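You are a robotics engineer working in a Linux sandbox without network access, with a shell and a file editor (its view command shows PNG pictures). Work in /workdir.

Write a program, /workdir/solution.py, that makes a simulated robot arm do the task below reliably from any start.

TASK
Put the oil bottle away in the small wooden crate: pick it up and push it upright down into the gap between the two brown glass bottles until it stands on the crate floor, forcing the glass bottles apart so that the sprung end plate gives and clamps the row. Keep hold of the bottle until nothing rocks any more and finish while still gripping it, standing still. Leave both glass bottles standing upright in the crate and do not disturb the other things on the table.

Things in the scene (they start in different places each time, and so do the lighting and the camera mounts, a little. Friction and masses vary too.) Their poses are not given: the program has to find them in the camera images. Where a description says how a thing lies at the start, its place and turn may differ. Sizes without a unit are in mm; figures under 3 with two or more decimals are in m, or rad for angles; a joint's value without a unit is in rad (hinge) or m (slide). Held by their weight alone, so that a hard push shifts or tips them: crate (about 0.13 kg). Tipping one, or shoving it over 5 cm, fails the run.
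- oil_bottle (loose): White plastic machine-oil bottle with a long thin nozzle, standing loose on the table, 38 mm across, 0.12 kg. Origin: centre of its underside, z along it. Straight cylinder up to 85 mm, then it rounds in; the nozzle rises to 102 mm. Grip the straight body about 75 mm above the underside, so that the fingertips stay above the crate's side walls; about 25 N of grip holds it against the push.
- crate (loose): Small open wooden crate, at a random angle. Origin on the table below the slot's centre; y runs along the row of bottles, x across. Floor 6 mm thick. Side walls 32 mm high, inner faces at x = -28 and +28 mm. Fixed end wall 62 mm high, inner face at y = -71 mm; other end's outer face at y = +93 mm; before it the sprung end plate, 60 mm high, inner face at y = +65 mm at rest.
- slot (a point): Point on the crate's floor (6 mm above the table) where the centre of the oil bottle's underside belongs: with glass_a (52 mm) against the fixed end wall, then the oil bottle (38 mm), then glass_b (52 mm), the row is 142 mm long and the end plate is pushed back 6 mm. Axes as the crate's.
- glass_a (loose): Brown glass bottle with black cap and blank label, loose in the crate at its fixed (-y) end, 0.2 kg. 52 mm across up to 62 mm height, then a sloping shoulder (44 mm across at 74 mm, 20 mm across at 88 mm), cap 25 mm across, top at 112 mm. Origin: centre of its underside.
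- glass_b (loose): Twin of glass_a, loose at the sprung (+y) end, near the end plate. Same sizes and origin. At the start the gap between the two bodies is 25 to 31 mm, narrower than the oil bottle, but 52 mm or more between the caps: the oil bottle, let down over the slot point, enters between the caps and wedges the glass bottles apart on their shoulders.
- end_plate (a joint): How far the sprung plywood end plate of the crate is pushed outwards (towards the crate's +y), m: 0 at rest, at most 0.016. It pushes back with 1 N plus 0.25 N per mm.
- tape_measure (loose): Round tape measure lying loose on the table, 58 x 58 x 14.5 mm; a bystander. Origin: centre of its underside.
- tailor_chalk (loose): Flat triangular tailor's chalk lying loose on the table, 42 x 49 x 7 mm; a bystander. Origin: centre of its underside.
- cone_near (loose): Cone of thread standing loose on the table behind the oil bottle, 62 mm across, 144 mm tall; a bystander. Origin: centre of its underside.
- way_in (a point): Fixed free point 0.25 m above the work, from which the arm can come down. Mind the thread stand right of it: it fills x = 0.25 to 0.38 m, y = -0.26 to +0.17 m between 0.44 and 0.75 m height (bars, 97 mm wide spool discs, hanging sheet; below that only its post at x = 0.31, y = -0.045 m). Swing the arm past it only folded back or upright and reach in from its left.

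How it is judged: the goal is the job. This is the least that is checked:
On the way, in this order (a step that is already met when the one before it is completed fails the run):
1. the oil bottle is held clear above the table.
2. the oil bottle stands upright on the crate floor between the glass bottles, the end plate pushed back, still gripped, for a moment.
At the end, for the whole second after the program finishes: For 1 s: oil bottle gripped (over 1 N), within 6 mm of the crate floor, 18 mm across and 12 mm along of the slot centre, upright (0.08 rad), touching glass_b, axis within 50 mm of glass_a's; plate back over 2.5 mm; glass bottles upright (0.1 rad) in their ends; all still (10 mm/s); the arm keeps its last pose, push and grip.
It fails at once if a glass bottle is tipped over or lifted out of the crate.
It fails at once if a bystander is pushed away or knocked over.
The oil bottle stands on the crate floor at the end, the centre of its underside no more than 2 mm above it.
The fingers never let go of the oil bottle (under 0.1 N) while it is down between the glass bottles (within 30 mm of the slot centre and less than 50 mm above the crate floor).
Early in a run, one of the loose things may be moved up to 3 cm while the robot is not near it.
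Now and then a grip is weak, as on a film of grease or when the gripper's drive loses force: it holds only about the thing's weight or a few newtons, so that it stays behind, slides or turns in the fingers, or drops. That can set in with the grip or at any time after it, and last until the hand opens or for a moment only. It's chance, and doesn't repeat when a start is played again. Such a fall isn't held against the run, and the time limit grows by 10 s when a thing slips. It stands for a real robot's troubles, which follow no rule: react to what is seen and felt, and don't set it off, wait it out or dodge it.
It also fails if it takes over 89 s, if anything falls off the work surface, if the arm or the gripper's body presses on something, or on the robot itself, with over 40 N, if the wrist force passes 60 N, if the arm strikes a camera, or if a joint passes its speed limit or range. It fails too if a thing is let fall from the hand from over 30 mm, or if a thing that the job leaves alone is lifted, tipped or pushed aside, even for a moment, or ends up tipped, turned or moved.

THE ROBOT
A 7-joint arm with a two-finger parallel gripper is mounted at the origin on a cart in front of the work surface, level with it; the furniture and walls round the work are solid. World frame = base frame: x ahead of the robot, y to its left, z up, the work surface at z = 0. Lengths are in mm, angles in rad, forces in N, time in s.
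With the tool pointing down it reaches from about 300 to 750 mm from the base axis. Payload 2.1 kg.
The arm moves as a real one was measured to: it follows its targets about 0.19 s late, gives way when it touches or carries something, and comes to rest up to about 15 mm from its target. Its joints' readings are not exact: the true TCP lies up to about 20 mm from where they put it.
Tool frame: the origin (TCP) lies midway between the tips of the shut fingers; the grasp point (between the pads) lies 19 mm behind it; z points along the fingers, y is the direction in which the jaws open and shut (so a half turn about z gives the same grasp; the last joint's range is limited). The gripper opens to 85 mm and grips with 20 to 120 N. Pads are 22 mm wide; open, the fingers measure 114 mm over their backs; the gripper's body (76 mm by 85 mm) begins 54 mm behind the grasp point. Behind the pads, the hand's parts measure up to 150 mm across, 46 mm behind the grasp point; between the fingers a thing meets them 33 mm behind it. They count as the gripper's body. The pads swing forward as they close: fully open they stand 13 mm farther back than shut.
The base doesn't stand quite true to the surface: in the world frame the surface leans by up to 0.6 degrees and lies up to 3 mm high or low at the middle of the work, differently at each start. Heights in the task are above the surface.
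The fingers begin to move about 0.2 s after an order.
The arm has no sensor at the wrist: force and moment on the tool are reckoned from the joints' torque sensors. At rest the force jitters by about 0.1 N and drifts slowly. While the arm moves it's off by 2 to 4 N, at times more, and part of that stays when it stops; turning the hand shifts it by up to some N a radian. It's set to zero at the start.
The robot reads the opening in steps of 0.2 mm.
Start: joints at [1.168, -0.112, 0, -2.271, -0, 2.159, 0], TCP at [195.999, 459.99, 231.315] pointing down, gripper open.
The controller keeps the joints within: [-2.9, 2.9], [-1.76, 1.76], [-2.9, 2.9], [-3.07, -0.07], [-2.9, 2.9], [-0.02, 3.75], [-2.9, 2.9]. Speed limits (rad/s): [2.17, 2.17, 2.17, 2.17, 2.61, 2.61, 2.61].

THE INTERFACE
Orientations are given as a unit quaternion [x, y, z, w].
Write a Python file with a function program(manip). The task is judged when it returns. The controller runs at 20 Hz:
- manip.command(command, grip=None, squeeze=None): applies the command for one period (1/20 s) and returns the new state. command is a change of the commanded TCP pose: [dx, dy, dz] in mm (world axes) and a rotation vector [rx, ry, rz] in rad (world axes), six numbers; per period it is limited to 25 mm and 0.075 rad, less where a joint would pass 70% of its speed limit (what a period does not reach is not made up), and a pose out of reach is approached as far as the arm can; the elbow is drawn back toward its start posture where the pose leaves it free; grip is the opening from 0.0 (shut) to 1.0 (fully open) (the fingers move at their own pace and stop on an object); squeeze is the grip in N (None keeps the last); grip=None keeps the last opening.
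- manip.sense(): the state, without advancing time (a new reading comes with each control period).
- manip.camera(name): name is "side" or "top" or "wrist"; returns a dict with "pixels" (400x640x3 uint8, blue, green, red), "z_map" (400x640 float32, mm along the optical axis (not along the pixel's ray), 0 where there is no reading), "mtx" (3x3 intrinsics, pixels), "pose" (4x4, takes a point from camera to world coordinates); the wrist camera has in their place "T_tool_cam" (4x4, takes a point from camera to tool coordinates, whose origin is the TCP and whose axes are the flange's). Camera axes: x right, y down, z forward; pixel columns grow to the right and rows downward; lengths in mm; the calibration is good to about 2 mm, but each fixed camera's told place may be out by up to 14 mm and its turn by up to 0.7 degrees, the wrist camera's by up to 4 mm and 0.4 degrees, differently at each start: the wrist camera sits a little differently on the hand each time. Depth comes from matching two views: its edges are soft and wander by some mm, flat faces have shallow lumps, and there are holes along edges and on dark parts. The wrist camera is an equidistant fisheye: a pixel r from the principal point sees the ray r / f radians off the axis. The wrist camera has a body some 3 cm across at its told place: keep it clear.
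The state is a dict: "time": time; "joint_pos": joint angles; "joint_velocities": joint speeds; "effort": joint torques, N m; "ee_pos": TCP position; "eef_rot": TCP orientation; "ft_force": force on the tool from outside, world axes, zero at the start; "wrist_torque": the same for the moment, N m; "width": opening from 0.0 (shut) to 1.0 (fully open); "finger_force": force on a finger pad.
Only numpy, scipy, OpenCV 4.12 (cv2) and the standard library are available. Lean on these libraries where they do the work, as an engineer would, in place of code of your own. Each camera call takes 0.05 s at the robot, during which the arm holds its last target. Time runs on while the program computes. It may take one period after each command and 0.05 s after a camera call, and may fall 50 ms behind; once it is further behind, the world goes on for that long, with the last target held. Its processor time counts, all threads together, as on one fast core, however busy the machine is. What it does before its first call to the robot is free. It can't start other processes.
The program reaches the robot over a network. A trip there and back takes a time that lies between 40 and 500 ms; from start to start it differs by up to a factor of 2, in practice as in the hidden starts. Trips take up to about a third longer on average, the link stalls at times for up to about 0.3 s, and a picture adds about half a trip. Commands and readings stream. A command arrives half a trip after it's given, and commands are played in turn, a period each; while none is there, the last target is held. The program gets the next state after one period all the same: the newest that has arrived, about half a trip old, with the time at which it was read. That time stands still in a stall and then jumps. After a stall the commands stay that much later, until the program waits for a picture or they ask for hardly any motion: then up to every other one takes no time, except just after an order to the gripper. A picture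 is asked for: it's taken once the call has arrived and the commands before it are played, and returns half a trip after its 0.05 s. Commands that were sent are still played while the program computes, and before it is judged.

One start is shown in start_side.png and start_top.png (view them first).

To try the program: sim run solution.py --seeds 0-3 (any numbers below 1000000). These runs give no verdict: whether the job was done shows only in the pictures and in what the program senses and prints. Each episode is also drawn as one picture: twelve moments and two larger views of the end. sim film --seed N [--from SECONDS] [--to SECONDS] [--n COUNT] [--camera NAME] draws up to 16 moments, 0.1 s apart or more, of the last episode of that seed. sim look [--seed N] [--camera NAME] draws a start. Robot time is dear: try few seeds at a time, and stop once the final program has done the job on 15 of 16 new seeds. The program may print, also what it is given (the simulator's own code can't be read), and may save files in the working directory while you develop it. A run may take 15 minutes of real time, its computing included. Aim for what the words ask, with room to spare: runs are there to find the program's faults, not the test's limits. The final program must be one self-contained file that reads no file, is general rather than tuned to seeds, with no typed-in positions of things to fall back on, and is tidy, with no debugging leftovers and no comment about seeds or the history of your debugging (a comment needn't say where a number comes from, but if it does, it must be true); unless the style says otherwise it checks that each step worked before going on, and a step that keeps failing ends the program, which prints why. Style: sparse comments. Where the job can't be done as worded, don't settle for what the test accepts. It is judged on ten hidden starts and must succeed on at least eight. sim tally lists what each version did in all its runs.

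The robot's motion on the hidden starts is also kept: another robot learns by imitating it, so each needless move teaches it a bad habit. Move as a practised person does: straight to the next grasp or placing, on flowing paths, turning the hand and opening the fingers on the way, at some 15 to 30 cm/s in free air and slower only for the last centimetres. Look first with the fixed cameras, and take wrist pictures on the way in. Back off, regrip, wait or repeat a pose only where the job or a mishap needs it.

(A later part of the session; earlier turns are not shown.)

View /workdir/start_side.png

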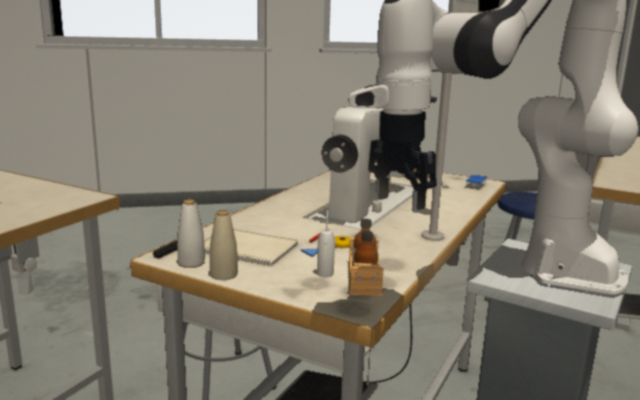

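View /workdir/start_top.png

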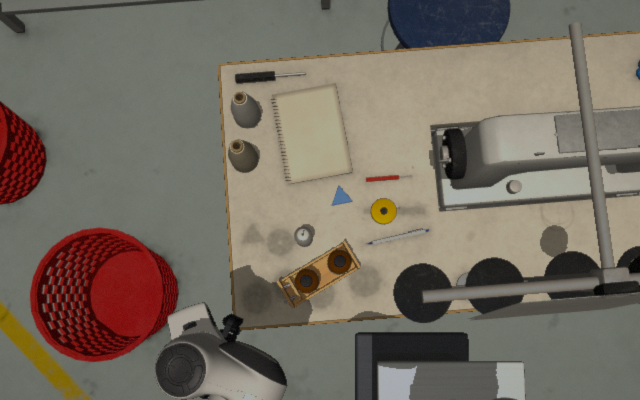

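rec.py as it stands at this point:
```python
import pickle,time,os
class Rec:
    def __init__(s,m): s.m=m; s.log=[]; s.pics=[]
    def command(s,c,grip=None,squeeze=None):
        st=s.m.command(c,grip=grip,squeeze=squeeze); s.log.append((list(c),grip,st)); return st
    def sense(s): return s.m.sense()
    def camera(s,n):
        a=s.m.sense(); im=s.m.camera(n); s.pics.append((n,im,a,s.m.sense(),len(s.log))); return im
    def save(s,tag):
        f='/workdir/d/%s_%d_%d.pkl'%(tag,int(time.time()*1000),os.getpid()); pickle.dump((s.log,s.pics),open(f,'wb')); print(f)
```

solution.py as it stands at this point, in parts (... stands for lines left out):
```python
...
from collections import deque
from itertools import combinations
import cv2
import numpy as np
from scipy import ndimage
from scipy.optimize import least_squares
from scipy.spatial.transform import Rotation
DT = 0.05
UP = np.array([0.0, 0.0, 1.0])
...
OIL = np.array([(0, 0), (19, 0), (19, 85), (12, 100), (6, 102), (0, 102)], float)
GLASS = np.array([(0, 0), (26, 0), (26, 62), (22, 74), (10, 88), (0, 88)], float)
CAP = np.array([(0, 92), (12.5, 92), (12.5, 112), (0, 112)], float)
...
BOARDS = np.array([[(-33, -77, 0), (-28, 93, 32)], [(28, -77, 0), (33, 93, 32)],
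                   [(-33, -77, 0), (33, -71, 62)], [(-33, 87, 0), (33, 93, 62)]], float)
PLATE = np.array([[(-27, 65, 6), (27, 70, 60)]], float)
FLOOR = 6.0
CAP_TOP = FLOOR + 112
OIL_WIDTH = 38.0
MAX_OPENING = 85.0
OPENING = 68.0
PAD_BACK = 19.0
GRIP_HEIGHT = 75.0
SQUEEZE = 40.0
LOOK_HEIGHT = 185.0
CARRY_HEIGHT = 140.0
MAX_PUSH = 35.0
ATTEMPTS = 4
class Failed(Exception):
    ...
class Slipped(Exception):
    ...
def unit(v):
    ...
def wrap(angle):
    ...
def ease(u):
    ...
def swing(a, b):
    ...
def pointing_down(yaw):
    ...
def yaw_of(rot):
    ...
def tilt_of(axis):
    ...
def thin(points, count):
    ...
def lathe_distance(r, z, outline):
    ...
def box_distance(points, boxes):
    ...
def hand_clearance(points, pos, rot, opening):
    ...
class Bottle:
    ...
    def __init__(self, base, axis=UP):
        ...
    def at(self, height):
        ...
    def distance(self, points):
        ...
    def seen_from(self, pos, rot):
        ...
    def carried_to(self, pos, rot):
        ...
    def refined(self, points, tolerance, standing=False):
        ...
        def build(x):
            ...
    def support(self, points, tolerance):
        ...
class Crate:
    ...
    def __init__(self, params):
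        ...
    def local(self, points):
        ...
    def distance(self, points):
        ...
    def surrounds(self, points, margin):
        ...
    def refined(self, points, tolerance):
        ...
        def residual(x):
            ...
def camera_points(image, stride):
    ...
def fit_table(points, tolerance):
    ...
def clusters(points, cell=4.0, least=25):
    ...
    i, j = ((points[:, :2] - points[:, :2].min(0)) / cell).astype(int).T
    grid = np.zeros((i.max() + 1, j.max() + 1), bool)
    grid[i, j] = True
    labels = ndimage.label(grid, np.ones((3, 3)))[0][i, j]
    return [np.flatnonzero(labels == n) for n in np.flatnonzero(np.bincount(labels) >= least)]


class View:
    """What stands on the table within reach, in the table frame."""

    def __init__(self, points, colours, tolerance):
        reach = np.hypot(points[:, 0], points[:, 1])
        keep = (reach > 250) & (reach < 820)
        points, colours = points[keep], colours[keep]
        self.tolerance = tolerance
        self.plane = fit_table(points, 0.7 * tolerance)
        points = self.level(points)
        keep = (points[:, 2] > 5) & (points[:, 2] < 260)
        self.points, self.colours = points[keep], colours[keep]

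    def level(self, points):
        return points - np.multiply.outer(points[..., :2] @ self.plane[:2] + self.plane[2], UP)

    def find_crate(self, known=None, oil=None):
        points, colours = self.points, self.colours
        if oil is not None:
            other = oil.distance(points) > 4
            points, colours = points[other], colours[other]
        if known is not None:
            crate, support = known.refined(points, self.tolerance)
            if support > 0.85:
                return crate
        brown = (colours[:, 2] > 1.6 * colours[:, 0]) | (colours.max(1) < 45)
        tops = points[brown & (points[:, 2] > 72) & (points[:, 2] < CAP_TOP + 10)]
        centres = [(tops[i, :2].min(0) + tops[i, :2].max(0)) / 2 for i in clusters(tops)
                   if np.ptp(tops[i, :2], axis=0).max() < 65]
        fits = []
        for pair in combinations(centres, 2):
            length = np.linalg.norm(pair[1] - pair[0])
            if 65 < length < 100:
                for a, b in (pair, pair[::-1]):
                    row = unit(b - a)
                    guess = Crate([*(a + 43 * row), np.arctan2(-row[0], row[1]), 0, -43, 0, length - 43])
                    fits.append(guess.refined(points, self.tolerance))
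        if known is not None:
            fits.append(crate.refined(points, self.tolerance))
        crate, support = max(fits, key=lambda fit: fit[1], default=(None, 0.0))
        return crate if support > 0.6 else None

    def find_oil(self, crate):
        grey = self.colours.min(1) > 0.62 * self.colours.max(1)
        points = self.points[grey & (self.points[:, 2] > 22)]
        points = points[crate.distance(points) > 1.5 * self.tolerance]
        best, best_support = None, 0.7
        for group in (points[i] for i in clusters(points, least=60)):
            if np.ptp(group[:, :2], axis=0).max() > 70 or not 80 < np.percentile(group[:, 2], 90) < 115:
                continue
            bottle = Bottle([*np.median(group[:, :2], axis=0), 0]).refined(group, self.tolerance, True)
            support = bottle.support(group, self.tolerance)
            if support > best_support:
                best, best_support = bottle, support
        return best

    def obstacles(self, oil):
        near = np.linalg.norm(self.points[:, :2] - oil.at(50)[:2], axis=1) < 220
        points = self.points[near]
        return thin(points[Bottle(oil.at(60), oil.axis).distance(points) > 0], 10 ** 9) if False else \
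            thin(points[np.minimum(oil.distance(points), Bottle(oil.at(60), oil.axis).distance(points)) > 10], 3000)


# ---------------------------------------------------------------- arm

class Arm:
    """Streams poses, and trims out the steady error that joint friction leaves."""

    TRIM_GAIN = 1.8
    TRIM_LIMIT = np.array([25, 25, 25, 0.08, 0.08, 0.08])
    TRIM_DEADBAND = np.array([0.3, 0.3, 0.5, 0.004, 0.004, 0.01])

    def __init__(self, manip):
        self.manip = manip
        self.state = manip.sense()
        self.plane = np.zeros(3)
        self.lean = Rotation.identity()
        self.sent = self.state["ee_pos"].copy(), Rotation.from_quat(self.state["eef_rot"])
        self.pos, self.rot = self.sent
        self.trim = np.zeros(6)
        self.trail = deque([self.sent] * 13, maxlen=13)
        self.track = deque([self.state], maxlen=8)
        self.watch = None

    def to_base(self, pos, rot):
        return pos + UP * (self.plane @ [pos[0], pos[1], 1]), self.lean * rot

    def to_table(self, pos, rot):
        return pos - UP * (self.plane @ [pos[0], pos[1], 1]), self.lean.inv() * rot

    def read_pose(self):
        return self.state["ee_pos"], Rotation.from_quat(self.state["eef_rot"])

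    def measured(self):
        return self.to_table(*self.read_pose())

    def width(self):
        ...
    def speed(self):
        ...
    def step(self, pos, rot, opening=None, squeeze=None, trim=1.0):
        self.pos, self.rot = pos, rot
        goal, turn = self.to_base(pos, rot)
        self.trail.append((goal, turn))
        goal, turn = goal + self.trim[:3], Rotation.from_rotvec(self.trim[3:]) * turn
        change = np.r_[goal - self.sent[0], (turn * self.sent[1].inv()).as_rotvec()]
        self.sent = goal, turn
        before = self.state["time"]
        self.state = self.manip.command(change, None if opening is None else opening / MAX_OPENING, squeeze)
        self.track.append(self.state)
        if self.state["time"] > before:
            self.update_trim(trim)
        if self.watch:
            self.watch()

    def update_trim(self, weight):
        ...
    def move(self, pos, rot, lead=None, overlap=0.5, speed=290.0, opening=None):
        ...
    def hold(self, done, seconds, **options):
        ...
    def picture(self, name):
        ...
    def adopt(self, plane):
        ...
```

```bash
cd /workdir; python3 - <<'E'
s=open('solution.py').read()
s=s.replace('''class View:
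    """What stands on the table within reach, in the table frame."""

    def __init__(self, points, colours, tolerance):''','''class Table:
    """Rigid link between the table frame and the frame in which the arm reports its pose."""

    def __init__(self, plane, pivot):
        self.lean = swing(UP, [-plane[0], -plane[1], 1])
        self.offset = np.r_[pivot[:2], plane @ [*pivot[:2], 1]] - self.lean.apply([*pivot[:2], 0])

    def level(self, points):
        return (points - self.offset) @ self.lean.as_matrix()

    def to_base(self, pos, rot):
        return self.lean.apply(pos) + self.offset, self.lean * rot

    def from_base(self, pos, rot):
        return self.level(pos), self.lean.inv() * rot


class View:
    """What stands on the table within reach, in the table frame."""

    def __init__(self, points, colours, tolerance, pivot):''')
s=s.replace('''        self.plane = fit_table(points, 0.7 * tolerance)
        points = self.level(points)''','''        self.table = Table(fit_table(points, 0.7 * tolerance), pivot)
        points = self.table.level(points)''')
s=s.replace('''    def level(self, points):
        return points - np.multiply.outer(points[..., :2] @ self.plane[:2] + self.plane[2], UP)

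''','')
a=s.index('        near = np.linalg.norm(self.points[:, :2] - oil.at(50)');b=s.index('\n\n# ---------------------------------------------------------------- arm')
s=s[:a]+'''        """Points round the oil bottle, without the bottle and its spout."""
        points = self.points[np.linalg.norm(self.points[:, :2] - oil.at(50)[:2], axis=1) < 200]
        gap = np.minimum(oil.distance(points), Bottle(oil.at(60), oil.axis).distance(points))
        return thin(points[gap > 10], 2500)
'''+s[b:]
s=s.replace('''        self.plane = np.zeros(3)
        self.lean = Rotation.identity()
''','''        self.table = Table(np.zeros(3), np.zeros(2))
''')
a=s.index('    def to_base(self, pos, rot):\n        return pos + UP');b=s.index('    def read_pose')
s=s[:a]+s[b:]
s=s.replace('self.to_table(*self.read_pose())','self.table.from_base(*self.read_pose())').replace('goal, turn = self.to_base(pos, rot)','goal, turn = self.table.to_base(pos, rot)')
a=s.index('    def adopt')
s=s[:a]+'''    def adopt(self, table):
        self.pos, self.rot = table.from_base(*self.table.to_base(self.pos, self.rot))
        self.table = table


# ---------------------------------------------------------------- the job

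def grasp_depth(opening):
    """How far the middle of the pads lies behind the TCP."""
    return PAD_BACK + 13 * (opening / MAX_OPENING) ** 2


class Job:
    def __init__(self, manip):
        self.arm = Arm(manip)
        self.crate = None
        self.held = None
        self.tool_points = None

    def look_fixed(self, name):
        image = self.arm.picture(name)
        points, colours = camera_points(image, 1)
        return View(points @ image["pose"][:3, :3].T + image["pose"][:3, 3], colours, 5.0, self.arm.pos)

    def look_wrist(self):
        arm = self.arm
        arm.hold(lambda: arm.speed() < 60, 1.0)
        image = arm.picture("wrist")
        points, colours = camera_points(image, 2)
        points = points @ image["T_tool_cam"][:3, :3].T + image["T_tool_cam"][:3, 3]
        x, y, z = np.abs(points[:, 0]), np.abs(points[:, 1]), points[:, 2]
        between = (y < arm.width() / 2 - 2) & (z > -51)
        fingers = (x < 26) & (y < 85) & (z < 5)
        scene = (between | ~fingers) & (z > -51)
        self.tool_points = points[scene]
        pos, rot = arm.read_pose()
        view = View(rot.apply(points[scene]) + pos, colours[scene], 2.5, pos)
        arm.adopt(view.table)
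        return view

    def survey(self):
        for name in ("top", "side", "top"):
            view = self.look_fixed(name)
            self.crate = view.find_crate()
            oil = self.crate and view.find_oil(self.crate)
            if oil:
                return oil, view.obstacles(oil)
        raise Failed("the fixed cameras do not show the crate and the oil bottle")

    def row_yaw(self):
        """Hand yaw with the jaws across the crate."""
        azimuth = np.arctan2(self.crate.slot[1], self.crate.slot[0])
        yaws = azimuth + wrap(self.crate.params[2] + np.array([1, -1]) * np.pi / 2 - azimuth)
        yaws = yaws[np.abs(yaws - azimuth) < 2.6]
        return yaws[np.abs(wrap(yaws - yaw_of(self.arm.rot))).argmin()]

    def grasp_pose(self, oil, obstacles, enough):
        """The grasp with the least turning among those that clear the neighbours."""
        pos = oil.at(GRIP_HEIGHT - grasp_depth(OIL_WIDTH))
        azimuth, now, row = np.arctan2(pos[1], pos[0]), yaw_of(self.arm.rot), self.row_yaw()
        yaws = np.r_[now, row, azimuth + np.arange(-2.4, 2.41, 0.15)]
        turning = 1.1 * np.abs(wrap(yaws - now)) + np.abs(wrap(yaws - row))
        if self.held is None and self.tool_points is None:
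            turning -= 0.2 * np.abs(wrap(yaws - now))
        best = None
        for i in np.argsort(turning):
            rot = swing(UP, oil.axis) * pointing_down(yaws[i])
            gap = hand_clearance(obstacles, pos, rot, OPENING)
            if gap >= enough:
                return pos, rot
            if best is None or gap - 4 * turning[i] > best[0]:
                best = gap - 4 * turning[i], gap, rot
        if best[1] < 0:
            raise Failed("no room for the fingers round the oil bottle")
        return pos, best[2]

    def pick(self, oil, obstacles):
        arm = self.arm
        pos, rot = self.grasp_pose(oil, obstacles, 18.0)
        arm.move(pos + UP * (LOOK_HEIGHT - pos[2]), rot, opening=OPENING)
        view = self.look_wrist()
        self.crate = view.find_crate(self.crate) or self.crate
        oil = view.find_oil(self.crate)
        if oil is None:
            raise Failed("no oil bottle under the hand")
        pos, rot = self.grasp_pose(oil, view.obstacles(oil), 8.0)
        arm.move(pos, rot, lead="across", overlap=0.6, speed=230.0)
        arm.hold(lambda: np.linalg.norm(arm.measured()[0] - pos) < 8, 1.0)
        arm.step(pos, rot, opening=0.0, squeeze=SQUEEZE)
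        if not arm.hold(lambda: arm.state["finger_force"] > 0.5 * SQUEEZE, 1.5) \\
                or abs(arm.width() - OIL_WIDTH) > 4:
            raise Slipped("the fingers did not close firmly on the bottle")
        self.held = oil.seen_from(*arm.measured())
        print("grasp err", arm.measured()[0] - pos, arm.width(), arm.state["time"], self.held.base, self.held.axis)

    def feel_grip(self):
        if self.arm.width() < OIL_WIDTH - 5:
            raise Slipped("the bottle has left the fingers")

    def pose_for(self, base, yaw):
        """Hand pose that holds the bottle upright with its underside at base."""
        rot = pointing_down(yaw) * swing(self.held.axis, -UP)
        return base - rot.apply(self.held.base), rot

    def see_held(self):
        points = self.tool_points
        points = points[(np.abs(points[:, 1]) < 30) & (self.held.distance(points) < 20) & (points[:, 2] < 40)]
        held = self.held.refined(points, 2.5)
        print("held", held.base, held.axis, held.support(points, 2.5), len(points))
        self.held = held

    def carry(self):
        arm = self.arm
        arm.watch = self.feel_grip
        arm.move(*self.pose_for(self.crate.slot + UP * CARRY_HEIGHT, self.row_yaw()), lead="up", overlap=0.45)
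        view = self.look_wrist()
        self.see_held()
        print("crate", self.crate.params)
        crate = view.find_crate(self.crate, self.held.carried_to(*arm.measured()))
        if crate is None:
            raise Failed("the crate is not under the hand")
        self.crate = crate
        print("crate", self.crate.params, arm.state["time"])

    def insert(self):
        arm, crate = self.arm, self.crate
        start, start_rot = arm.pos, arm.rot
        seat, rot = self.pose_for(crate.slot + UP * FLOOR, self.row_yaw())
        turn = (rot * start_rot.inv()).as_rotvec()
        across = crate.glasses[:, 0].mean()
        entry = crate.axes @ [across, crate.glasses[:, 1].mean(), 0]
        final = crate.axes @ [across, -1.0, 0]
        align = max(0.4, np.linalg.norm((seat + entry - start)[:2]) / 25)
        height, speed, t = start[2] - seat[2], 0.0, 0.0
        while height > -8:
            t += DT
            a = ease(t / align)
            wanted = np.interp(height, [0, 15, 40, 60, 80, 105], [25, 40, 70, 45, 45, 110])
            speed = min(wanted, speed + 300 * DT * min(1.0, 0.4 / align) ** 2 if a < 0.95 else speed + 300 * DT)
            height -= speed * DT
            goal = seat + final + (entry - final) * np.clip((height - 58) / 20, 0, 1)
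            pos = np.r_[(start + a * (goal - start))[:2], seat[2] + height]
            arm.step(pos, Rotation.from_rotvec(a * turn) * start_rot, trim=np.array([1, 1, height > 90, 1, 1, 1]))
            p, r = arm.measured()
            b = self.held.carried_to(p, r)
            print("%.2f %.1f" % (t, height), crate.local(b.base).round(1), (b.axis[:2] @ crate.axes[:2, :2]).round(3), (arm.state["ft_force"] @ crate.axes).round(1), round(arm.state["finger_force"], 1))
        for i in range(16):
            arm.step(pos, rot, trim=0.0)
            b = self.held.carried_to(*arm.measured())
            print(crate.local(b.base).round(1), (arm.state["ft_force"] @ crate.axes).round(1))
        view = self.look_wrist()
        self.see_held()
        b = self.held.carried_to(*arm.measured())
        crate = view.find_crate(self.crate, b)
        print("crate", crate.params, crate.local(b.base), b.axis)

    def run(self):
        self.pick(*self.survey())
        self.carry()
        self.insert()


def program(manip):
    try:
        Job(manip).run()
    except Failed as why:
        print("Stopped:", why)
'''
open('solution.py','w').write(s)
E
cat > t1.py <<'E'
import pickle,glob,time,numpy as np
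from solution import *
np.set_printoptions(precision=1,suppress=True,linewidth=200)
class M:
    def sense(s): return pickle.load(open(sorted(glob.glob('d/cap_*'))[0],'rb'))['s']
    def camera(s,n): return s.im
for f in sorted(glob.glob('d/top_*'))+sorted(glob.glob('d/cap_*')):
  o=pickle.load(open(f,'rb'))
  for im in ([o] if 'pixels' in o else [o['top'],o['side']]):
    m=M();m.im=im;j=Job(m);t=time.process_time()
    v=j.look_fixed('top');t1=time.process_time();c=v.find_crate();t2=time.process_time()
    if c is None: print('no crate');continue
    oil=v.find_oil(c);t3=time.process_time();j.crate=c
    if oil is None: print('no oil',c.params);continue
    ob=v.obstacles(oil);p,r=j.grasp_pose(oil,ob,18)
    fl=Crate([*(c.slot+c.axes@[0,-6,0])[:2],c.params[2]+np.pi,*c.params[3:]]).refined(v.points,5)[1]
    print(c.params,'row %.0f az %.0f sup %.2f/%.2f'%(np.degrees(j.row_yaw()),np.degrees(np.arctan2(c.slot[1],c.slot[0])),c.refined(v.points,5)[1],fl),oil.base[:2],'yaw %.0f gap %.0f'%(np.degrees(yaw_of(r)),hand_clearance(ob,p,r,OPENING)),1000*np.diff([t,t1,t2,t3]))
E
OMP_NUM_THREADS=1 OPENBLAS_NUM_THREADS=1 python3 t1.py
```

```text
[376.1 357.8   0.4   0.5 -44.4  -0.3  40.3] row 114 az 44 sup 0.95/0.96 [469.5 384.4] yaw 99 gap 18 [29.3 69.3  6.5]
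[313.7 325.   -2.8  -2.6 -40.    1.6  37.3] row 110 az 46 sup 0.94/0.94 [429.5 298.8] yaw 110 gap 20 [25.7 79.7  6.5]
[387.4 307.4  -2.6  -1.7 -37.5  -0.5  43. ] row 119 az 38 sup 0.92/0.93 [508.5 325.4] yaw 119 gap 30 [22.7 82.9  5.7]
[349.2 301.2  -2.7   0.2 -39.   -2.1  44.2] row 115 az 41 sup 0.93/0.93 [442.9 368.7] yaw 115 gap 26 [20.4 76.4 12.1]
[343.  282.   -2.5  -0.1 -34.6  -1.2  49.9] row 125 az 39 sup 0.93/0.95 [451.4 322.5] yaw 125 gap 26 [21.7 66.6  7.4]
[387.6 364.7  -2.5   0.1 -38.4   1.2  35.3] row 125 az 43 sup 0.93/0.94 [473.4 411.4] yaw 125 gap 18 [21.4 78.8  6.9]
[376.  397.3  -2.1  -0.2 -38.5   0.9  42.3] row 148 az 47 sup 0.94/0.94 [493.6 346.7] yaw 148 gap 34 [20.1 64.9 10.6]
[338.6 288.1  -2.8   1.1 -38.9  -1.2  43.4] row 109 az 40 sup 0.93/0.94 [444.  425.9] yaw 109 gap 42 [19.9 80.6  7.2]
[338.2 286.   -2.4  -2.4 -39.2  -1.1  41.1] row 131 az 40 sup 0.92/0.93 [404.3 358.6] yaw 119 gap 19 [26.6 72.3  6.8]
[415.9 313.1   0.4   0.2 -40.3   2.1  38.8] row 110 az 37 sup 0.93/0.92 [483.3 434.1] yaw 110 gap 27 [26.  88.3  6.5]
[350.3 293.9  -2.7   0.7 -37.4   1.3  42. ] row 113 az 40 sup 0.94/0.95 [692.4 457. ] yaw 8 gap 12 [23.8 71.  10.6]
[333.3 333.3  -2.8   0.7 -33.5  -0.1  49.1] row 111 az 45 sup 0.93/0.95 [418.4 370.7] yaw 59 gap 20 [22.2 66.8  6.9]
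[441.3 236.8  -2.3   1.  -34.2  -2.8  45.5] row 137 az 28 sup 0.92/0.94 [480.1 320.1] yaw 85 gap 18 [19.6 70.5  6.7]
[433.5 313.2  -2.5  -3.4 -35.8   0.8  46.7] row 129 az 36 sup 0.93/0.95 [469.1 472.4] yaw 129 gap 40 [25.9 73.1  7.6]
[434.6 322.2   0.6  -2.  -40.4   0.2  44.8] row 125 az 37 sup 0.95/0.96 [463.5 428.9] yaw 77 gap 21 [20.6 86.   6.7]
[386.  298.8  -2.8   0.1 -36.7   1.8  47.5] row 111 az 38 sup 0.92/0.93 [482.1 354.6] yaw 111 gap 23 [21.  69.2  6.6]
[337.9 287.5  -2.4   0.3 -38.8  -0.9  41.4] row 132 az 40 sup 0.94/0.96 [468.5 428.6] yaw 132 gap 39 [19.8 67.9  7.1]
[332.8 307.1  -2.4  -0.8 -26.7   1.5  50.5] row 133 az 43 sup 0.91/0.77 [471.7 437.5] yaw 133 gap 42 [ 19.  106.2   7.8]
[360.2 307.2  -2.8   0.8 -35.   -0.4  49.5] row 108 az 40 sup 0.93/0.93 [495.7 312.8] yaw 108 gap 34 [33.6 70.2  7. ]
[353.3 309.4   0.3  -0.8 -48.2   0.4  34.7] row 107 az 41 sup 0.92/0.90 [495.4 317.7] yaw 107 gap 39 [19.2 73.4  9.1]
[423.  300.   -2.1   0.9 -37.   -0.6  45.3] row 151 az 35 sup 0.93/0.94 [486.  468.2] yaw 151 gap 29 [23.6 79.8  8.1]
[420.5 277.6  -2.1  -0.4 -28.2   1.2  50.4] row 151 az 33 sup 0.91/0.81 [493.3 439.7] yaw 151 gap 26 [19.8 86.3  9.1]
[374.8 327.   -2.8   2.4 -38.8  -0.3  39.2] row 110 az 41 sup 0.93/0.93 [701.3 448.9] yaw 7 gap 17 [24.6 81.1 12.9]
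[377.1 343.9  -2.8   1.5 -28.7   0.2  51.5] row 110 az 42 sup 0.89/0.76 [549.  421.4] yaw 67 gap 18 [14.5 93.8  8. ]
```

```bash
cd /workdir; cat > t2.py <<'E'
exec(open('t1.py').read().split('for f in')[0])
for f in sorted(glob.glob('d/top_*'))+sorted(glob.glob('d/cap_*')):
  o=pickle.load(open(f,'rb'))
  for im in ([o] if 'pixels' in o else [o['top'],o['side']]):
    m=M();m.im=im;j=Job(m)
    v=j.look_fixed('top');c=v.find_crate()
    if not 0<c.params[2]<2: c=Crate([*c.params[:2],c.params[2]+np.pi,*-c.params[5:],*-c.params[3:5]])
    p=c.local(v.points);p[:,1]-=c.glasses[:,1].mean();p=p[(abs(p[:,0])<30)&(abs(p[:,1])<115)&(p[:,2]>20)]
    out='%.0f %.0f |'%tuple(np.percentile(p[:,1],[1,99]))
    grey = v.colours.min(1) > 0.62 * v.colours.max(1)
    points = v.points[grey & (v.points[:, 2] > 22)];points = points[c.distance(points) > 7.5]
    for i in clusters(points,least=60):
        g=points[i]
        if np.ptp(g[:,:2],axis=0).max()>70: continue
        b=Bottle([*np.median(g[:,:2],axis=0),0]).refined(g,5,True)
        near=v.points[np.linalg.norm(v.points[:,:2]-b.base[:2],axis=1)<32]
        out+=' (%.0f,%.0f) n%d p90 %.0f hi %d sup %.2f/%.2f;'%(*b.base[:2],len(g),np.percentile(g[:,2],90),(near[:,2]>118).sum(),b.support(g,5),b.support(near[near[:,2]>22],5))
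    print(out)
E
python3 t2.py
```

```text
-74 102 | (469,384) n188 p90 108 hi 2 sup 0.86/0.86; (521,-151) n93 p90 35 hi 6 sup 0.55/0.55; (545,-354) n95 p90 152 hi 51 sup 0.27/0.26; (618,450) n478 p90 134 hi 192 sup 0.53/0.46; (697,449) n275 p90 125 hi 43 sup 0.67/0.67;
-73 103 | (430,299) n172 p90 107 hi 0 sup 0.82/0.78; (596,436) n565 p90 133 hi 237 sup 0.51/0.44; (678,446) n477 p90 136 hi 146 sup 0.57/0.53;
-76 100 | (508,325) n208 p90 106 hi 0 sup 0.92/0.92; (528,-149) n77 p90 32 hi 0 sup 0.58/0.58; (630,447) n519 p90 137 hi 218 sup 0.42/0.39;
-72 103 | (443,369) n155 p90 103 hi 0 sup 0.85/0.82; (547,-137) n89 p90 35 hi 14 sup 0.57/0.51; (615,448) n436 p90 131 hi 208 sup 0.46/0.39; (694,452) n303 p90 111 hi 16 sup 0.77/0.77;
-72 100 | (451,322) n160 p90 104 hi 0 sup 0.92/0.90; (533,-148) n83 p90 32 hi 3 sup 0.59/0.58; (547,-389) n102 p90 144 hi 33 sup 0.34/0.36; (604,433) n477 p90 136 hi 181 sup 0.54/0.47; (681,435) n534 p90 139 hi 181 sup 0.48/0.46;
-75 100 | (473,411) n151 p90 108 hi 0 sup 0.85/0.85; (525,-151) n78 p90 30 hi 0 sup 0.60/0.58; (560,-363) n77 p90 122 hi 14 sup 0.56/0.55; (593,454) n459 p90 131 hi 163 sup 0.60/0.52; (676,456) n536 p90 138 hi 168 sup 0.51/0.50;
-112 98 | (494,347) n153 p90 106 hi 0 sup 0.91/0.91; (543,-117) n88 p90 33 hi 27 sup 0.60/0.47; (572,442) n424 p90 135 hi 204 sup 0.49/0.42; (550,-346) n96 p90 130 hi 19 sup 0.47/0.46; (686,461) n283 p90 105 hi 2 sup 0.89/0.89;
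-75 98 | (444,426) n240 p90 104 hi 0 sup 0.93/0.92; (514,-144) n92 p90 33 hi 2 sup 0.59/0.57; (547,-345) n88 p90 122 hi 13 sup 0.51/0.49; (601,447) n587 p90 134 hi 207 sup 0.43/0.41; (691,448) n374 p90 130 hi 75 sup 0.67/0.67;
-71 99 | (404,359) n141 p90 109 hi 0 sup 0.76/0.76; (580,419) n410 p90 137 hi 195 sup 0.46/0.40; (684,430) n473 p90 142 hi 194 sup 0.47/0.44;
-79 98 | (483,434) n176 p90 105 hi 0 sup 0.90/0.86; (560,-129) n77 p90 33 hi 3 sup 0.64/0.61; (556,-359) n128 p90 154 hi 66 sup 0.24/0.23; (628,452) n495 p90 137 hi 201 sup 0.46/0.44;
-73 101 | (454,437) n166 p90 106 hi 0 sup 0.88/0.88; (549,-123) n101 p90 248 hi 22 sup 0.48/0.45; (548,-345) n102 p90 140 hi 38 sup 0.43/0.40; (620,450) n491 p90 131 hi 197 sup 0.50/0.43; (692,457) n242 p90 101 hi 1 sup 0.93/0.93;
-77 95 | (418,371) n162 p90 108 hi 0 sup 0.86/0.84; (563,-124) n84 p90 34 hi 5 sup 0.55/0.54; (563,-346) n91 p90 152 hi 42 sup 0.37/0.32; (627,456) n511 p90 132 hi 176 sup 0.45/0.42;
-78 98 | (480,320) n154 p90 107 hi 0 sup 0.88/0.88; (542,-161) n103 p90 33 hi 7 sup 0.51/0.48; (611,442) n415 p90 130 hi 169 sup 0.62/0.50; (691,441) n401 p90 141 hi 119 sup 0.56/0.56;
-74 98 | (469,472) n176 p90 108 hi 1 sup 0.83/0.83; (540,-122) n97 p90 36 hi 10 sup 0.54/0.51; (601,459) n525 p90 133 hi 225 sup 0.49/0.43; (679,462) n433 p90 138 hi 109 sup 0.57/0.56;
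-80 92 | (464,429) n141 p90 109 hi 0 sup 0.79/0.80; (543,-147) n96 p90 32 hi 3 sup 0.53/0.52; (537,-366) n118 p90 228 hi 62 sup 0.31/0.31; (605,434) n462 p90 136 hi 207 sup 0.42/0.38; (677,444) n470 p90 135 hi 132 sup 0.60/0.57;
-75 99 | (482,355) n160 p90 106 hi 0 sup 0.85/0.85; (542,-146) n80 p90 31 hi 8 sup 0.59/0.56; (616,441) n424 p90 137 hi 218 sup 0.52/0.42; (695,437) n426 p90 133 hi 109 sup 0.51/0.49;
-72 100 | (469,429) n186 p90 105 hi 1 sup 0.90/0.88; (522,-172) n76 p90 30 hi 0 sup 0.61/0.61; (614,428) n422 p90 133 hi 173 sup 0.59/0.50; (690,432) n512 p90 135 hi 136 sup 0.52/0.51;
-69 100 | (324,-49) n504 p90 245 hi 352 sup 0.20/0.20; (472,437) n524 p90 92 hi 0 sup 0.96/0.95;
-78 100 | (496,313) n200 p90 109 hi 1 sup 0.82/0.81; (553,-140) n127 p90 39 hi 11 sup 0.51/0.52; (593,436) n450 p90 137 hi 192 sup 0.47/0.43; (700,440) n346 p90 128 hi 64 sup 0.55/0.55;
-74 101 | (144,488) n87 p90 259 hi 94 sup 0.00/0.00; (230,448) n68 p90 258 hi 72 sup 0.00/0.00; (306,-51) n485 p90 244 hi 281 sup 0.25/0.26; (495,318) n399 p90 86 hi 0 sup 0.95/0.95; (590,454) n1134 p90 125 hi 229 sup 0.59/0.56; (692,458) n259 p90 123 hi 37 sup 0.76/0.75;
-72 102 | (486,468) n189 p90 102 hi 0 sup 0.83/0.80; (535,-119) n84 p90 31 hi 0 sup 0.62/0.62; (567,437) n435 p90 133 hi 177 sup 0.48/0.42; (679,464) n385 p90 127 hi 70 sup 0.69/0.69;
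-74 100 | (140,478) n79 p90 258 hi 79 sup 0.00/0.00; (301,-57) n325 p90 250 hi 160 sup 0.34/0.35; (493,440) n464 p90 94 hi 0 sup 0.95/0.95; (577,430) n1004 p90 119 hi 164 sup 0.66/0.64; (685,445) n499 p90 127 hi 78 sup 0.72/0.71;
-72 103 | (556,-134) n115 p90 250 hi 18 sup 0.49/0.45; (548,421) n190 p90 102 hi 0 sup 0.86/0.83; (553,-365) n110 p90 147 hi 44 sup 0.45/0.43; (627,440) n488 p90 132 hi 189 sup 0.53/0.45; (701,449) n175 p90 93 hi 0 sup 0.93/0.93;
-72 101 | (320,-46) n334 p90 251 hi 164 sup 0.34/0.34; (549,421) n440 p90 87 hi 0 sup 0.93/0.93;
```

```bash
cd /workdir; python3 - <<'E'
s=open('solution.py').read()
s=s.replace("(reach < 820)","(reach < 900)").replace("if support > best_support:","if support > best_support and np.hypot(*bottle.base[:2]) < 770:")
a=s.index("        for pair in combinations");b=s.index("        if known is not None:\n            fits")
s=s[:a]+'''        for a, b in combinations(centres, 2):
            if not 65 < np.linalg.norm(b - a) < 100:
                continue
            # The sprung end is the one that sticks out farther.
            row = unit(b - a)
            offset = points[brown & (points[:, 2] > 20), :2] - (a + b) / 2
            along = (offset @ row)[(np.abs(offset @ [row[1], -row[0]]) < 30) & (np.abs(offset @ row) < 115)]
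            if np.percentile(along, [1, 99]).sum() < 0:
                row = -row
            guess = Crate([*((a + b) / 2 + 3 * row), np.arctan2(-row[0], row[1]), 0, -43, 0, 37])
            fits.append(guess.refined(points, self.tolerance))
'''+s[b:]
s=s.replace("colours[:, 2] > 1.6 * colours[:, 0]","colours[:, 2] > 1.5 * colours[:, 0]")
s=s.replace("best, best_support = None, 0.7","best, best_support = None, 0.65")
open('solution.py','w').write(s)
E
OMP_NUM_THREADS=1 OPENBLAS_NUM_THREADS=1 python3 t1.py
cat > dev.py <<'E'
import sys; sys.path.insert(0,'/workdir')
import numpy as np, solution
from rec import Rec
def program(m):
    np.set_printoptions(precision=3,suppress=True,linewidth=200)
    m=Rec(m)
    try: solution.program(m)
    finally: m.save('run')
E
```

```text
[375.6 359.8   0.4   0.8 -46.3  -0.7  37.3] row 114 az 44 sup 0.93/0.96 [470.2 384.8] yaw 99 gap 19 [28.1 38.5  6.8]
[311.4 329.7   0.3  -0.5 -42.9   2.1  34.7] row 109 az 47 sup 0.94/0.95 [429.4 298.9] yaw 109 gap 20 [21.8 41.7  8.2]
[387.4 307.7   0.5   1.  -42.    1.7  37.4] row 119 az 38 sup 0.93/0.93 [508.9 325.5] yaw 119 gap 31 [23.6 43.8  7.4]
[347.9 303.9   0.4   2.1 -47.4  -0.6  35.9] row 114 az 41 sup 0.93/0.94 [442.1 368.5] yaw 114 gap 27 [20.8 39.8  7.6]
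[345.5 279.1   0.6   1.2 -46.1   0.3  37.8] row 125 az 39 sup 0.96/0.98 [452.4 323.4] yaw 125 gap 26 [20.4 35.2  7. ]
[385.  368.4   0.6   0.2 -40.2  -0.8  33.7] row 124 az 44 sup 0.94/0.94 [473.6 412.6] yaw 124 gap 19 [22.2 38.7  6.7]
[374.7 397.6   1.   -0.4 -43.1  -0.1  36.8] row 147 az 47 sup 0.95/0.96 [493.7 346.5] yaw 147 gap 34 [21.6 37.1  7.6]
[337.6 288.6   0.4   0.6 -43.6   0.8  37.3] row 110 az 41 sup 0.93/0.95 [443.5 425.7] yaw 110 gap 41 [22.2 35.3  7.2]
[335.4 288.4   0.7   1.5 -44.1   3.3  35.7] row 131 az 41 sup 0.93/0.94 [404.6 358.8] yaw 128 gap 18 [23.1 43.   6.3]
[415.9 312.6   0.4   0.9 -40.3   3.5  40. ] row 111 az 37 sup 0.93/0.92 [483.4 434.2] yaw 111 gap 28 [22.  47.8  6.7]
[350.1 297.2   0.4  -0.4 -45.   -2.4  33.9] row 111 az 40 sup 0.93/0.95 [453.9 436.9] yaw 111 gap 38 [21.7 36.   7.2]
[335.3 328.    0.4  -0.3 -42.9  -0.8  38.2] row 111 az 44 sup 0.96/0.96 [418.5 371. ] yaw 59 gap 21 [21.2 42.5  7.9]
[443.6 235.3   0.8   1.7 -42.8  -0.8  36.9] row 137 az 28 sup 0.93/0.95 [480.2 320.3] yaw 85 gap 18 [26.6 36.1  7. ]
[434.5 311.6   0.7  -1.4 -44.9   2.8  36.7] row 130 az 36 sup 0.95/0.96 [468.1 471.7] yaw 130 gap 38 [22.3 34.7  7.5]
[434.3 322.8   0.6  -1.6 -41.1   0.7  43.6] row 125 az 37 sup 0.94/0.96 [464.3 429.2] yaw 77 gap 20 [26.5 39.1  7. ]
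[387.1 296.5   0.3  -1.8 -44.   -0.9  38.6] row 110 az 37 sup 0.93/0.95 [481.7 354.2] yaw 110 gap 25 [24.4 35.7  7.2]
[337.3 289.4   0.8  -1.1 -43.7  -0.5  35.9] row 133 az 41 sup 0.96/0.96 [468.3 428. ] yaw 133 gap 33 [27.3 44.3  7.4]
[336.2 303.4   0.7  -0.6 -47.    1.1  31.3] row 132 az 42 sup 0.94/0.91 [471.8 437.5] yaw 132 gap 42 [21.1 46.3  8.9]
[361.6 302.9   0.3   0.6 -44.9  -0.2  38.3] row 108 az 40 sup 0.93/0.96 [495.9 313. ] yaw 108 gap 35 [25.1 29.7  6.7]
[353.3 309.2   0.3  -1.2 -48.7   0.6  34.7] row 107 az 41 sup 0.92/0.90 [495.3 317.6] yaw 107 gap 39 [15.2 37.2  9.1]
[422.  300.8   1.1   1.1 -46.4  -1.   35.4] row 151 az 35 sup 0.94/0.95 [486.  468.2] yaw 151 gap 29 [23.1 42.2  7.8]
[426.2 273.4   1.    1.3 -44.7   0.9  34.5] row 150 az 33 sup 0.93/0.92 [493.2 439.7] yaw 150 gap 26 [17.6 43.3  8.3]
[373.2 330.5   0.4   0.3 -42.7  -1.8  34.7] row 111 az 42 sup 0.93/0.95 [548.4 420.3] yaw 46 gap 22 [25.9 46.3  9.6]
[378.4 341.2   0.4  -0.8 -47.9  -1.7  31.5] row 111 az 42 sup 0.93/0.89 [548.9 421.5] yaw 67 gap 18 [15.8 75.5  9. ]
```

```bash
cd /workdir; sim run dev.py --seeds 0
```

```text
seed 0: ran (11.67 s, 0.28 s of it while the program computed)
  peaks (forces smoothed over 0.04 s; joint_speed as a share of its limit): {'wrist_N': 6.04, 'joint_speed': 0.44}
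  printed:
    grasp err [ 0.277  1.023 -1.488] 36.77892271662763 4.4667 [-0.705 -0.17  51.92 ] [-0.004 -0.008 -1.   ]
    held [-0.658 -0.41  52.218] [ 0.001 -0.002 -1.   ] 1.0 2155
    crate [368.132 301.438   0.332   0.889 -41.939   0.194  38.043]
    crate [369.567 302.604   0.33    0.863 -40.164   0.298  39.447] 6.375
    0.05 130.2 [ -0.8   4.5 135.7] [ 0.023 -0.011] [-5.4  2.8 -2.8] 40.1
    0.10 128.7 [ -0.8   4.4 135.6] [ 0.023 -0.011] [-5.5  2.7 -2.7] 40.1
    0.15 126.4 [ -0.8   4.4 135.5] [ 0.023 -0.011] [-5.4  2.7 -2.7] 40.1
    0.20 123.4 [ -0.8   4.3 135.5] [ 0.023 -0.011] [-5.5  2.8 -2.6] 40.1
    0.25 119.7 [ -0.6   4.2 135.4] [ 0.022 -0.011] [-5.5  3.  -2.5] 40.1
    0.30 115.2 [ -0.3   4.1 135.1] [ 0.02 -0.01] [-5.5  2.9 -2.5] 40.1
    0.35 109.9 [  0.    4.  134.5] [ 0.018 -0.01 ] [-6.2  3.  -2.1] 40.1
    0.40 104.4 [  0.4   3.9 133.4] [ 0.015 -0.011] [-6.3  3.1 -2.2] 40.1
    0.45 99.0 [  0.7   3.8 131.9] [ 0.011 -0.011] [-5.9  3.5 -1.5] 40.1
    0.50 94.3 [  0.8   3.6 129.7] [ 0.006 -0.012] [-6.2  3.5 -0.7] 40.1
    0.55 90.2 [  0.6   3.3 127. ] [ 0.002 -0.012] [-7.   3.4 -0.6] 40.1
    0.60 86.6 [  0.2   2.9 123.5] [-0.002 -0.013] [-6.9  2.2 -1.5] 40.1
    0.65 83.5 [ -0.4   2.4 119.3] [-0.004 -0.012] [-7.2  2.9 -0.8] 40.1
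    0.70 80.8 [ -1.    1.9 114.7] [-0.006 -0.012] [-7.3  3.6 -0. ] 40.1
    0.75 78.4 [ -1.7   1.4 109.7] [-0.007 -0.011] [-6.7  3.3 -0.4] 40.1
    0.80 76.2 [ -2.4   0.9 104.9] [-0.006 -0.01 ] [-6.   3.5 -1.4] 40.1
    0.85 73.9 [ -2.9   0.4 100.3] [-0.006 -0.009] [-5.8  2.5 -1.6] 40.1
    0.90 71.7 [-3.1  0.1 96.9] [-0.005 -0.008] [-6.5  1.6 -1.9] 40.1
    0.95 69.4 [-3.4 -0.3 92.7] [-0.004 -0.007] [-6.5  1.5 -1.6] 40.1
    1.00 67.2 [-3.4 -0.5 89.7] [-0.003 -0.006] [-6.6  0.9 -1.9] 40.1
    1.05 64.9 [-3.3 -0.7 87.1] [-0.002 -0.005] [-6.1  0.7 -1.9] 40.1
    1.10 62.7 [-3.  -0.8 84.8] [-0.002 -0.004] [-5.5  1.3 -1.4] 40.1
    1.15 60.4 [-2.8 -0.8 82.8] [-0.002 -0.004] [-5.4  1.5 -1.6] 40.1
    1.20 58.2 [-2.4 -0.8 80.8] [-0.002 -0.003] [-5.6  2.6 -0.7] 40.2
    1.25 55.8 [-1.8 -0.6 79.1] [-0.003 -0.004] [-5.3  2.2 -1.1] 40.1
    1.30 53.3 [-1.3 -0.4 77.3] [-0.004 -0.004] [-5.1  2.6 -1.7] 40.1
    1.35 50.7 [-0.9 -0.2 75.4] [-0.004 -0.004] [-4.7  2.9 -1.6] 40.1
    1.40 47.8 [-0.7 -0.2 73.4] [-0.005 -0.004] [-5.   1.9 -0.6] 40.2
    1.45 44.8 [-0.3 -0.2 71.3] [-0.005 -0.004] [-5.5  2.8  1.6] 40.4
    1.50 41.6 [ 0.6  0.2 69.8] [-0.007 -0.004] [-5.   3.2  1. ] 40.3
    1.55 38.2 [ 1.6  0.6 68.4] [-0.009 -0.005] [-5.9  2.8  1.8] 40.4
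    1.60 34.8 [ 2.4  1.  66.9] [-0.011 -0.006] [-5.8  2.8  2.7] 40.5
    1.65 31.6 [ 3.   1.3 65.6] [-0.012 -0.007] [-5.3  3.2  2.9] 40.5
    1.70 28.6 [ 3.8  1.7 63.6] [-0.014 -0.007] [-5.   3.1  2. ] 40.4
    1.75 25.8 [ 4.   1.7 61. ] [-0.015 -0.008] [-5.   3.3  1.3] 40.3
    1.80 23.2 [ 4.   1.9 57.7] [-0.015 -0.008] [-5.9  3.7  2.1] 40.3
    1.85 20.7 [ 4.1  2.  54.1] [-0.015 -0.008] [-6.   4.5  2.1] 40.3
    1.90 18.3 [ 4.2  2.1 50.4] [-0.015 -0.008] [-6.6  3.9  3.1] 40.3
    1.95 16.1 [ 4.1  2.1 46.8] [-0.015 -0.008] [-6.9  3.8  2.5] 40.3
    2.00 14.1 [ 4.   2.1 43.4] [-0.013 -0.007] [-7.1  3.9  2.4] 40.3
    2.05 12.1 [ 3.7  2.  40.1] [-0.012 -0.006] [-6.3  3.7  2.3] 40.3
    2.10 10.3 [ 3.5  1.9 37.1] [-0.011 -0.005] [-5.7  4.2  1.7] 40.3
    2.15 8.5 [ 3.3  1.8 34.9] [-0.01  -0.005] [-6.3  4.4  1.8] 40.3
    2.20 6.8 [ 3.   1.7 31.9] [-0.008 -0.004] [-6.7  3.8  1.3] 40.3
    2.25 5.2 [ 2.7  1.6 29.6] [-0.007 -0.003] [-6.8  4.   1.4] 40.3
    2.30 3.7 [ 2.5  1.5 27.6] [-0.006 -0.003] [-6.3  4.1  1.8] 40.3
    2.35 2.3 [ 2.3  1.5 25.6] [-0.005 -0.002] [-6.2  4.   1.7] 40.3
    2.40 0.9 [ 2.2  1.4 23.9] [-0.005 -0.002] [-6.4  4.4  1.5] 40.3
    2.45 -0.4 [ 2.   1.4 22.2] [-0.004 -0.001] [-6.4  4.7  1.4] 40.3
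    2.50 -1.6 [ 1.9  1.4 20.6] [-0.004 -0.001] [-6.8  4.4  1.7] 40.3
    2.55 -2.9 [ 1.9  1.4 19. ] [-0.003 -0.001] [-7.1  3.9  2. ] 40.3
    2.60 -4.1 [ 1.8  1.4 17.5] [-0.003 -0.001] [-7.6  3.6  1.8] 40.3
    2.65 -5.4 [ 1.7  1.3 16.1] [-0.003 -0.001] [-8.1  3.7  1.8] 40.3
    2.70 -6.6 [ 1.6  1.2 14.8] [-0.003 -0.001] [-7.8  3.9  1.7] 40.3
    2.75 -7.9 [ 1.6  1.1 13.4] [-0.003 -0.001] [-7.6  3.9  2. ] 40.3
    2.80 -9.1 [ 1.5  1.  12.2] [-0.003 -0.001] [-7.9  3.9  2. ] 40.3
    [ 1.4  0.8 10.9] [-7.6  3.9  2.7]
    [1.4 0.6 9.7] [-7.2  4.1  2.4]
    [1.3 0.5 8.7] [-6.9  4.1  2.2]
    [1.3 0.3 7.2] [-7.6  4.2  1.9]
    [1.2 0.2 6.8] [-7.5  4.1  1.8]
    [ 1.1 -0.1  5.4] [-6.9  3.6  1.3]
    [ 1.2 -0.1  5.2] [-9.3  3.4  6.3]
    [ 1.2 -0.1  5.2] [-9.4  3.4  6. ]
    [ 1.2 -0.1  5.2] [-9.4  3.3  6.1]
    [ 1.2 -0.1  5.2] [-9.4  3.3  6.2]
    [ 1.2 -0.1  5.2] [-9.5  3.2  6.1]
    [ 1.2 -0.1  5.2] [-9.5  3.2  6.2]
    [ 1.2 -0.1  5.2] [-9.5  3.2  6.2]
    [ 1.2 -0.1  5.2] [-9.5  3.3  6.2]
    [ 1.2 -0.1  5.2] [-9.4  3.2  6.2]
    [ 1.2 -0.1  5.2] [-9.5  3.2  6.2]
    held [-0.684  4.673 51.975] [ 0.001 -0.063 -0.998] 0.8482284505552617 1891
    crate [365.272 301.446   0.323   0.057 -44.202   1.737  44.753] [10.739 -0.244  6.155] [-0.067 -0.018  0.998]
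    /workdir/d/run_1799213543836_1602.pkl
seed 0 drawn, picture: /workdir/pics/film_23_0.png
1 run
```

View /workdir/pics/film_23_0.png

```bash
cd /workdir; cat > w.py <<'E'
import pickle,glob,cv2,sys,numpy as np
fs=sys.argv[1:] or sorted(glob.glob('d/run_*'))[-1:]
ims=[p[1]['pixels'] for f in fs for p in pickle.load(open(f,'rb'))[1] if p[0]=='wrist']
while len(ims)%3: ims.append(ims[0]*0)
cv2.imwrite('v.png',np.vstack([np.hstack(ims[i:i+3]) for i in range(0,len(ims),3)]))
E
python3 w.py
```

View /workdir/v.png

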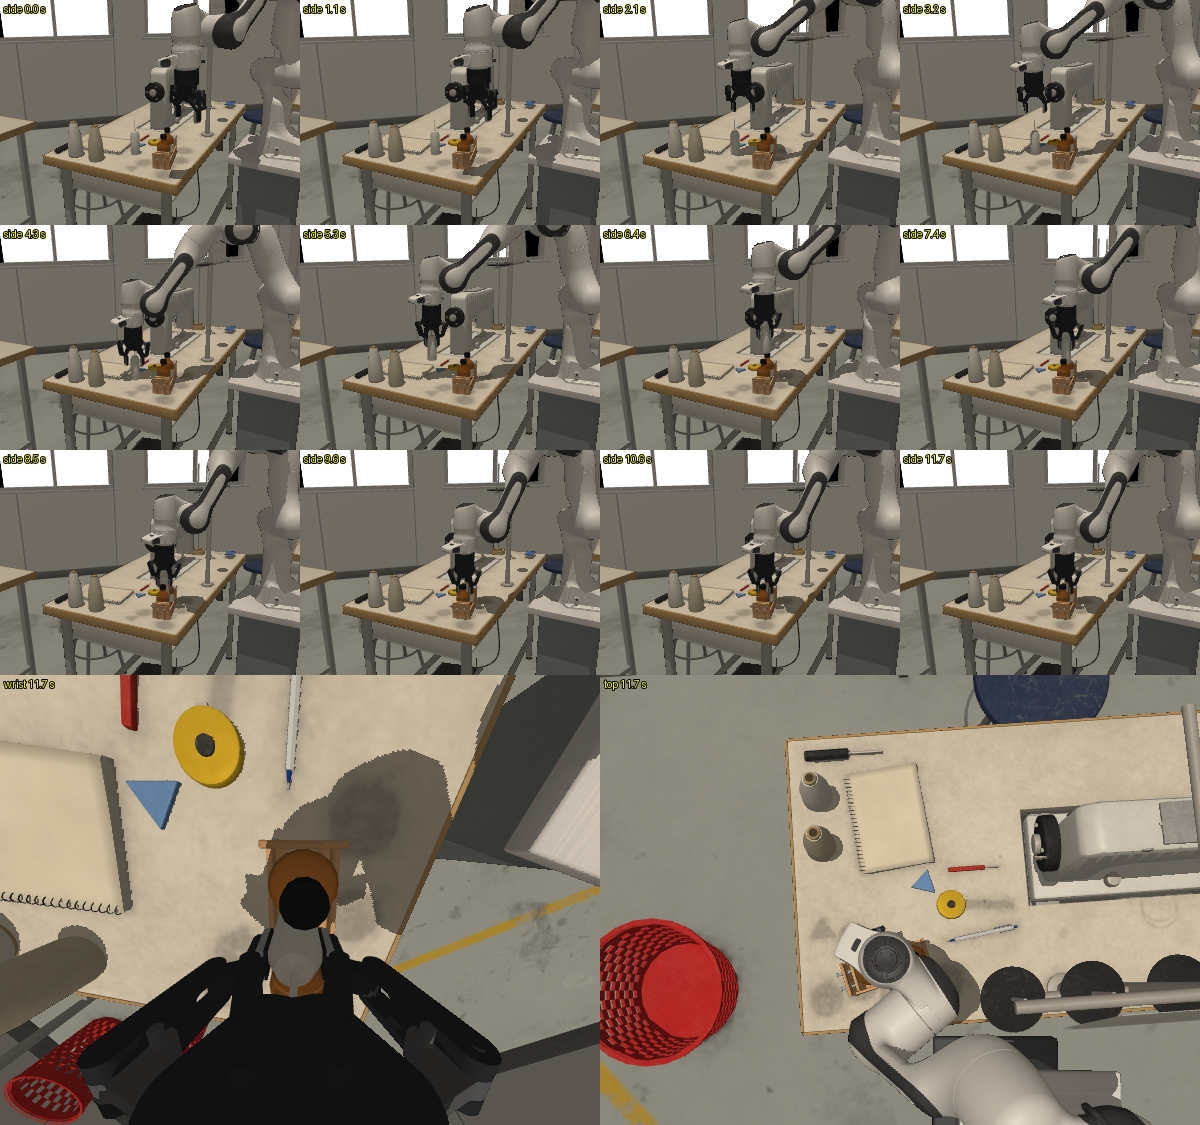

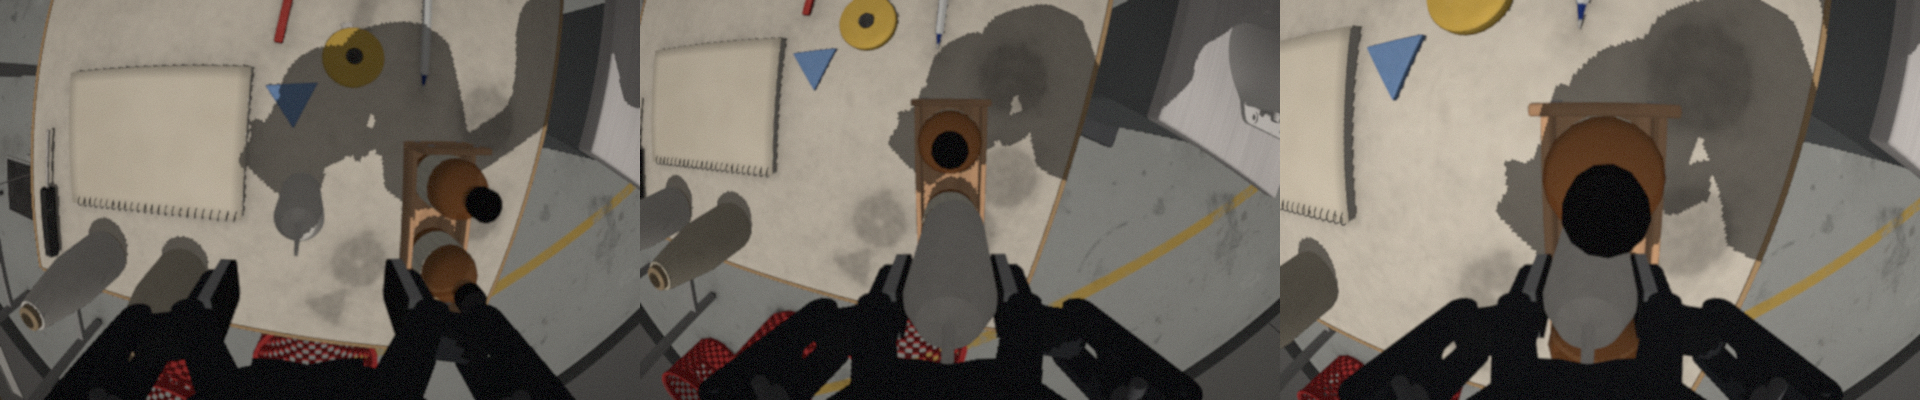

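```bash
cd /workdir; cat > a4.py <<'E'
import pickle,glob,sys,numpy as np
from solution import *
np.set_printoptions(precision=1,suppress=True,linewidth=200)
for f in sys.argv[1:]:
    log,pics=pickle.load(open(f,'rb'));print(f)
    for n,im,a,s,k in pics:
        if n!='wrist':continue
        P,C=camera_points(im,1);T=im['T_tool_cam'];P=P@T[:3,:3].T+T[:3,3];ok=P[:,2]>5;r=Rotation.from_quat(s['eef_rot']);P=r.apply(P)+s['ee_pos']
        v=View(P[ok],C[ok],2.5,s['ee_pos']);L=v.table.level(P)
        bl=(C[:,0]>1.25*C[:,2])&(L[:,2]>4)&(L[:,2]<10)&(L[:,1]>100);Q=L[bl]
        g=max(clusters(Q),key=len,default=None)
        ch=Q[g].mean(0) if g is not None else np.zeros(3)
        print(s['ee_pos'],np.round(s['joint_pos'][6],2),'n',v.table.lean.apply(UP)[:2]*1000,'chalk',v.table.to_base(ch,r)[0],0 if g is None else len(g), 'v',np.abs(s['joint_velocities']).max().round(3))
E
python3 a4.py d/ex1_* d/run_*
```

```text
d/ex1_1799213144240_1225.pkl
[596.4 423.5 189.4] -1.69 n [-40.6  -6.5] chalk [508.2 228.   14. ] 687 v 0.174
[595.8 429.8 190.9] -1.69 n [-42.3  -4.7] chalk [499.3 226.9  15.6] 678 v 0.019
[592.7 429.  161.4] -1.69 n [-42.8  -3.7] chalk [499.7 226.8  15.5] 768 v 0.007
[355.8 297.1 192. ] -1.63 n [-37.5 -10.4] chalk [494.5 231.9  18.7] 984 v 0.003
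[353.3 295.8 164.6] -1.63 n [-37.8 -10.9] chalk [493.7 232.6  18.5] 1166 v 0.002
d/ex1_1799213144629_1227.pkl
[546.6 409.3 189.8] -1.32 n [-27.   -6.1] chalk [526.3 293.6  15.9] 992 v 0.103
[545.3 414.5 190.5] -1.32 n [-27.9  -6.5] chalk [520.6 291.5  17.1] 987 v 0.024
[541.8 414.  161.3] -1.32 n [-29.1  -5.2] chalk [520.8 291.5  17.1] 1205 v 0.015
[373.4 325.2 195.8] -1.26 n [-26.3 -10.1] chalk [517.5 295.3  18.4] 870 v 0.005
[369.6 324.6 166.4] -1.26 n [-25.8 -10.5] chalk [516.8 295.7  18.3] 1024 v 0.002
d/run_1799213543836_1602.pkl
[493.7 309.1 186.7] -1.33 n [-31.9  -9.9] chalk [539.3 233.6  22. ] 1088 v 0.081
[362.2 305.  201.2] -1.22 n [-35.  -12.1] chalk [538.8 235.8  24.9] 808 v 0.033
[368.9 302.9  70.5] -1.2 n [-29.1 -15.4] chalk [532.8 238.7  22.9] 1720 v 0.002
```

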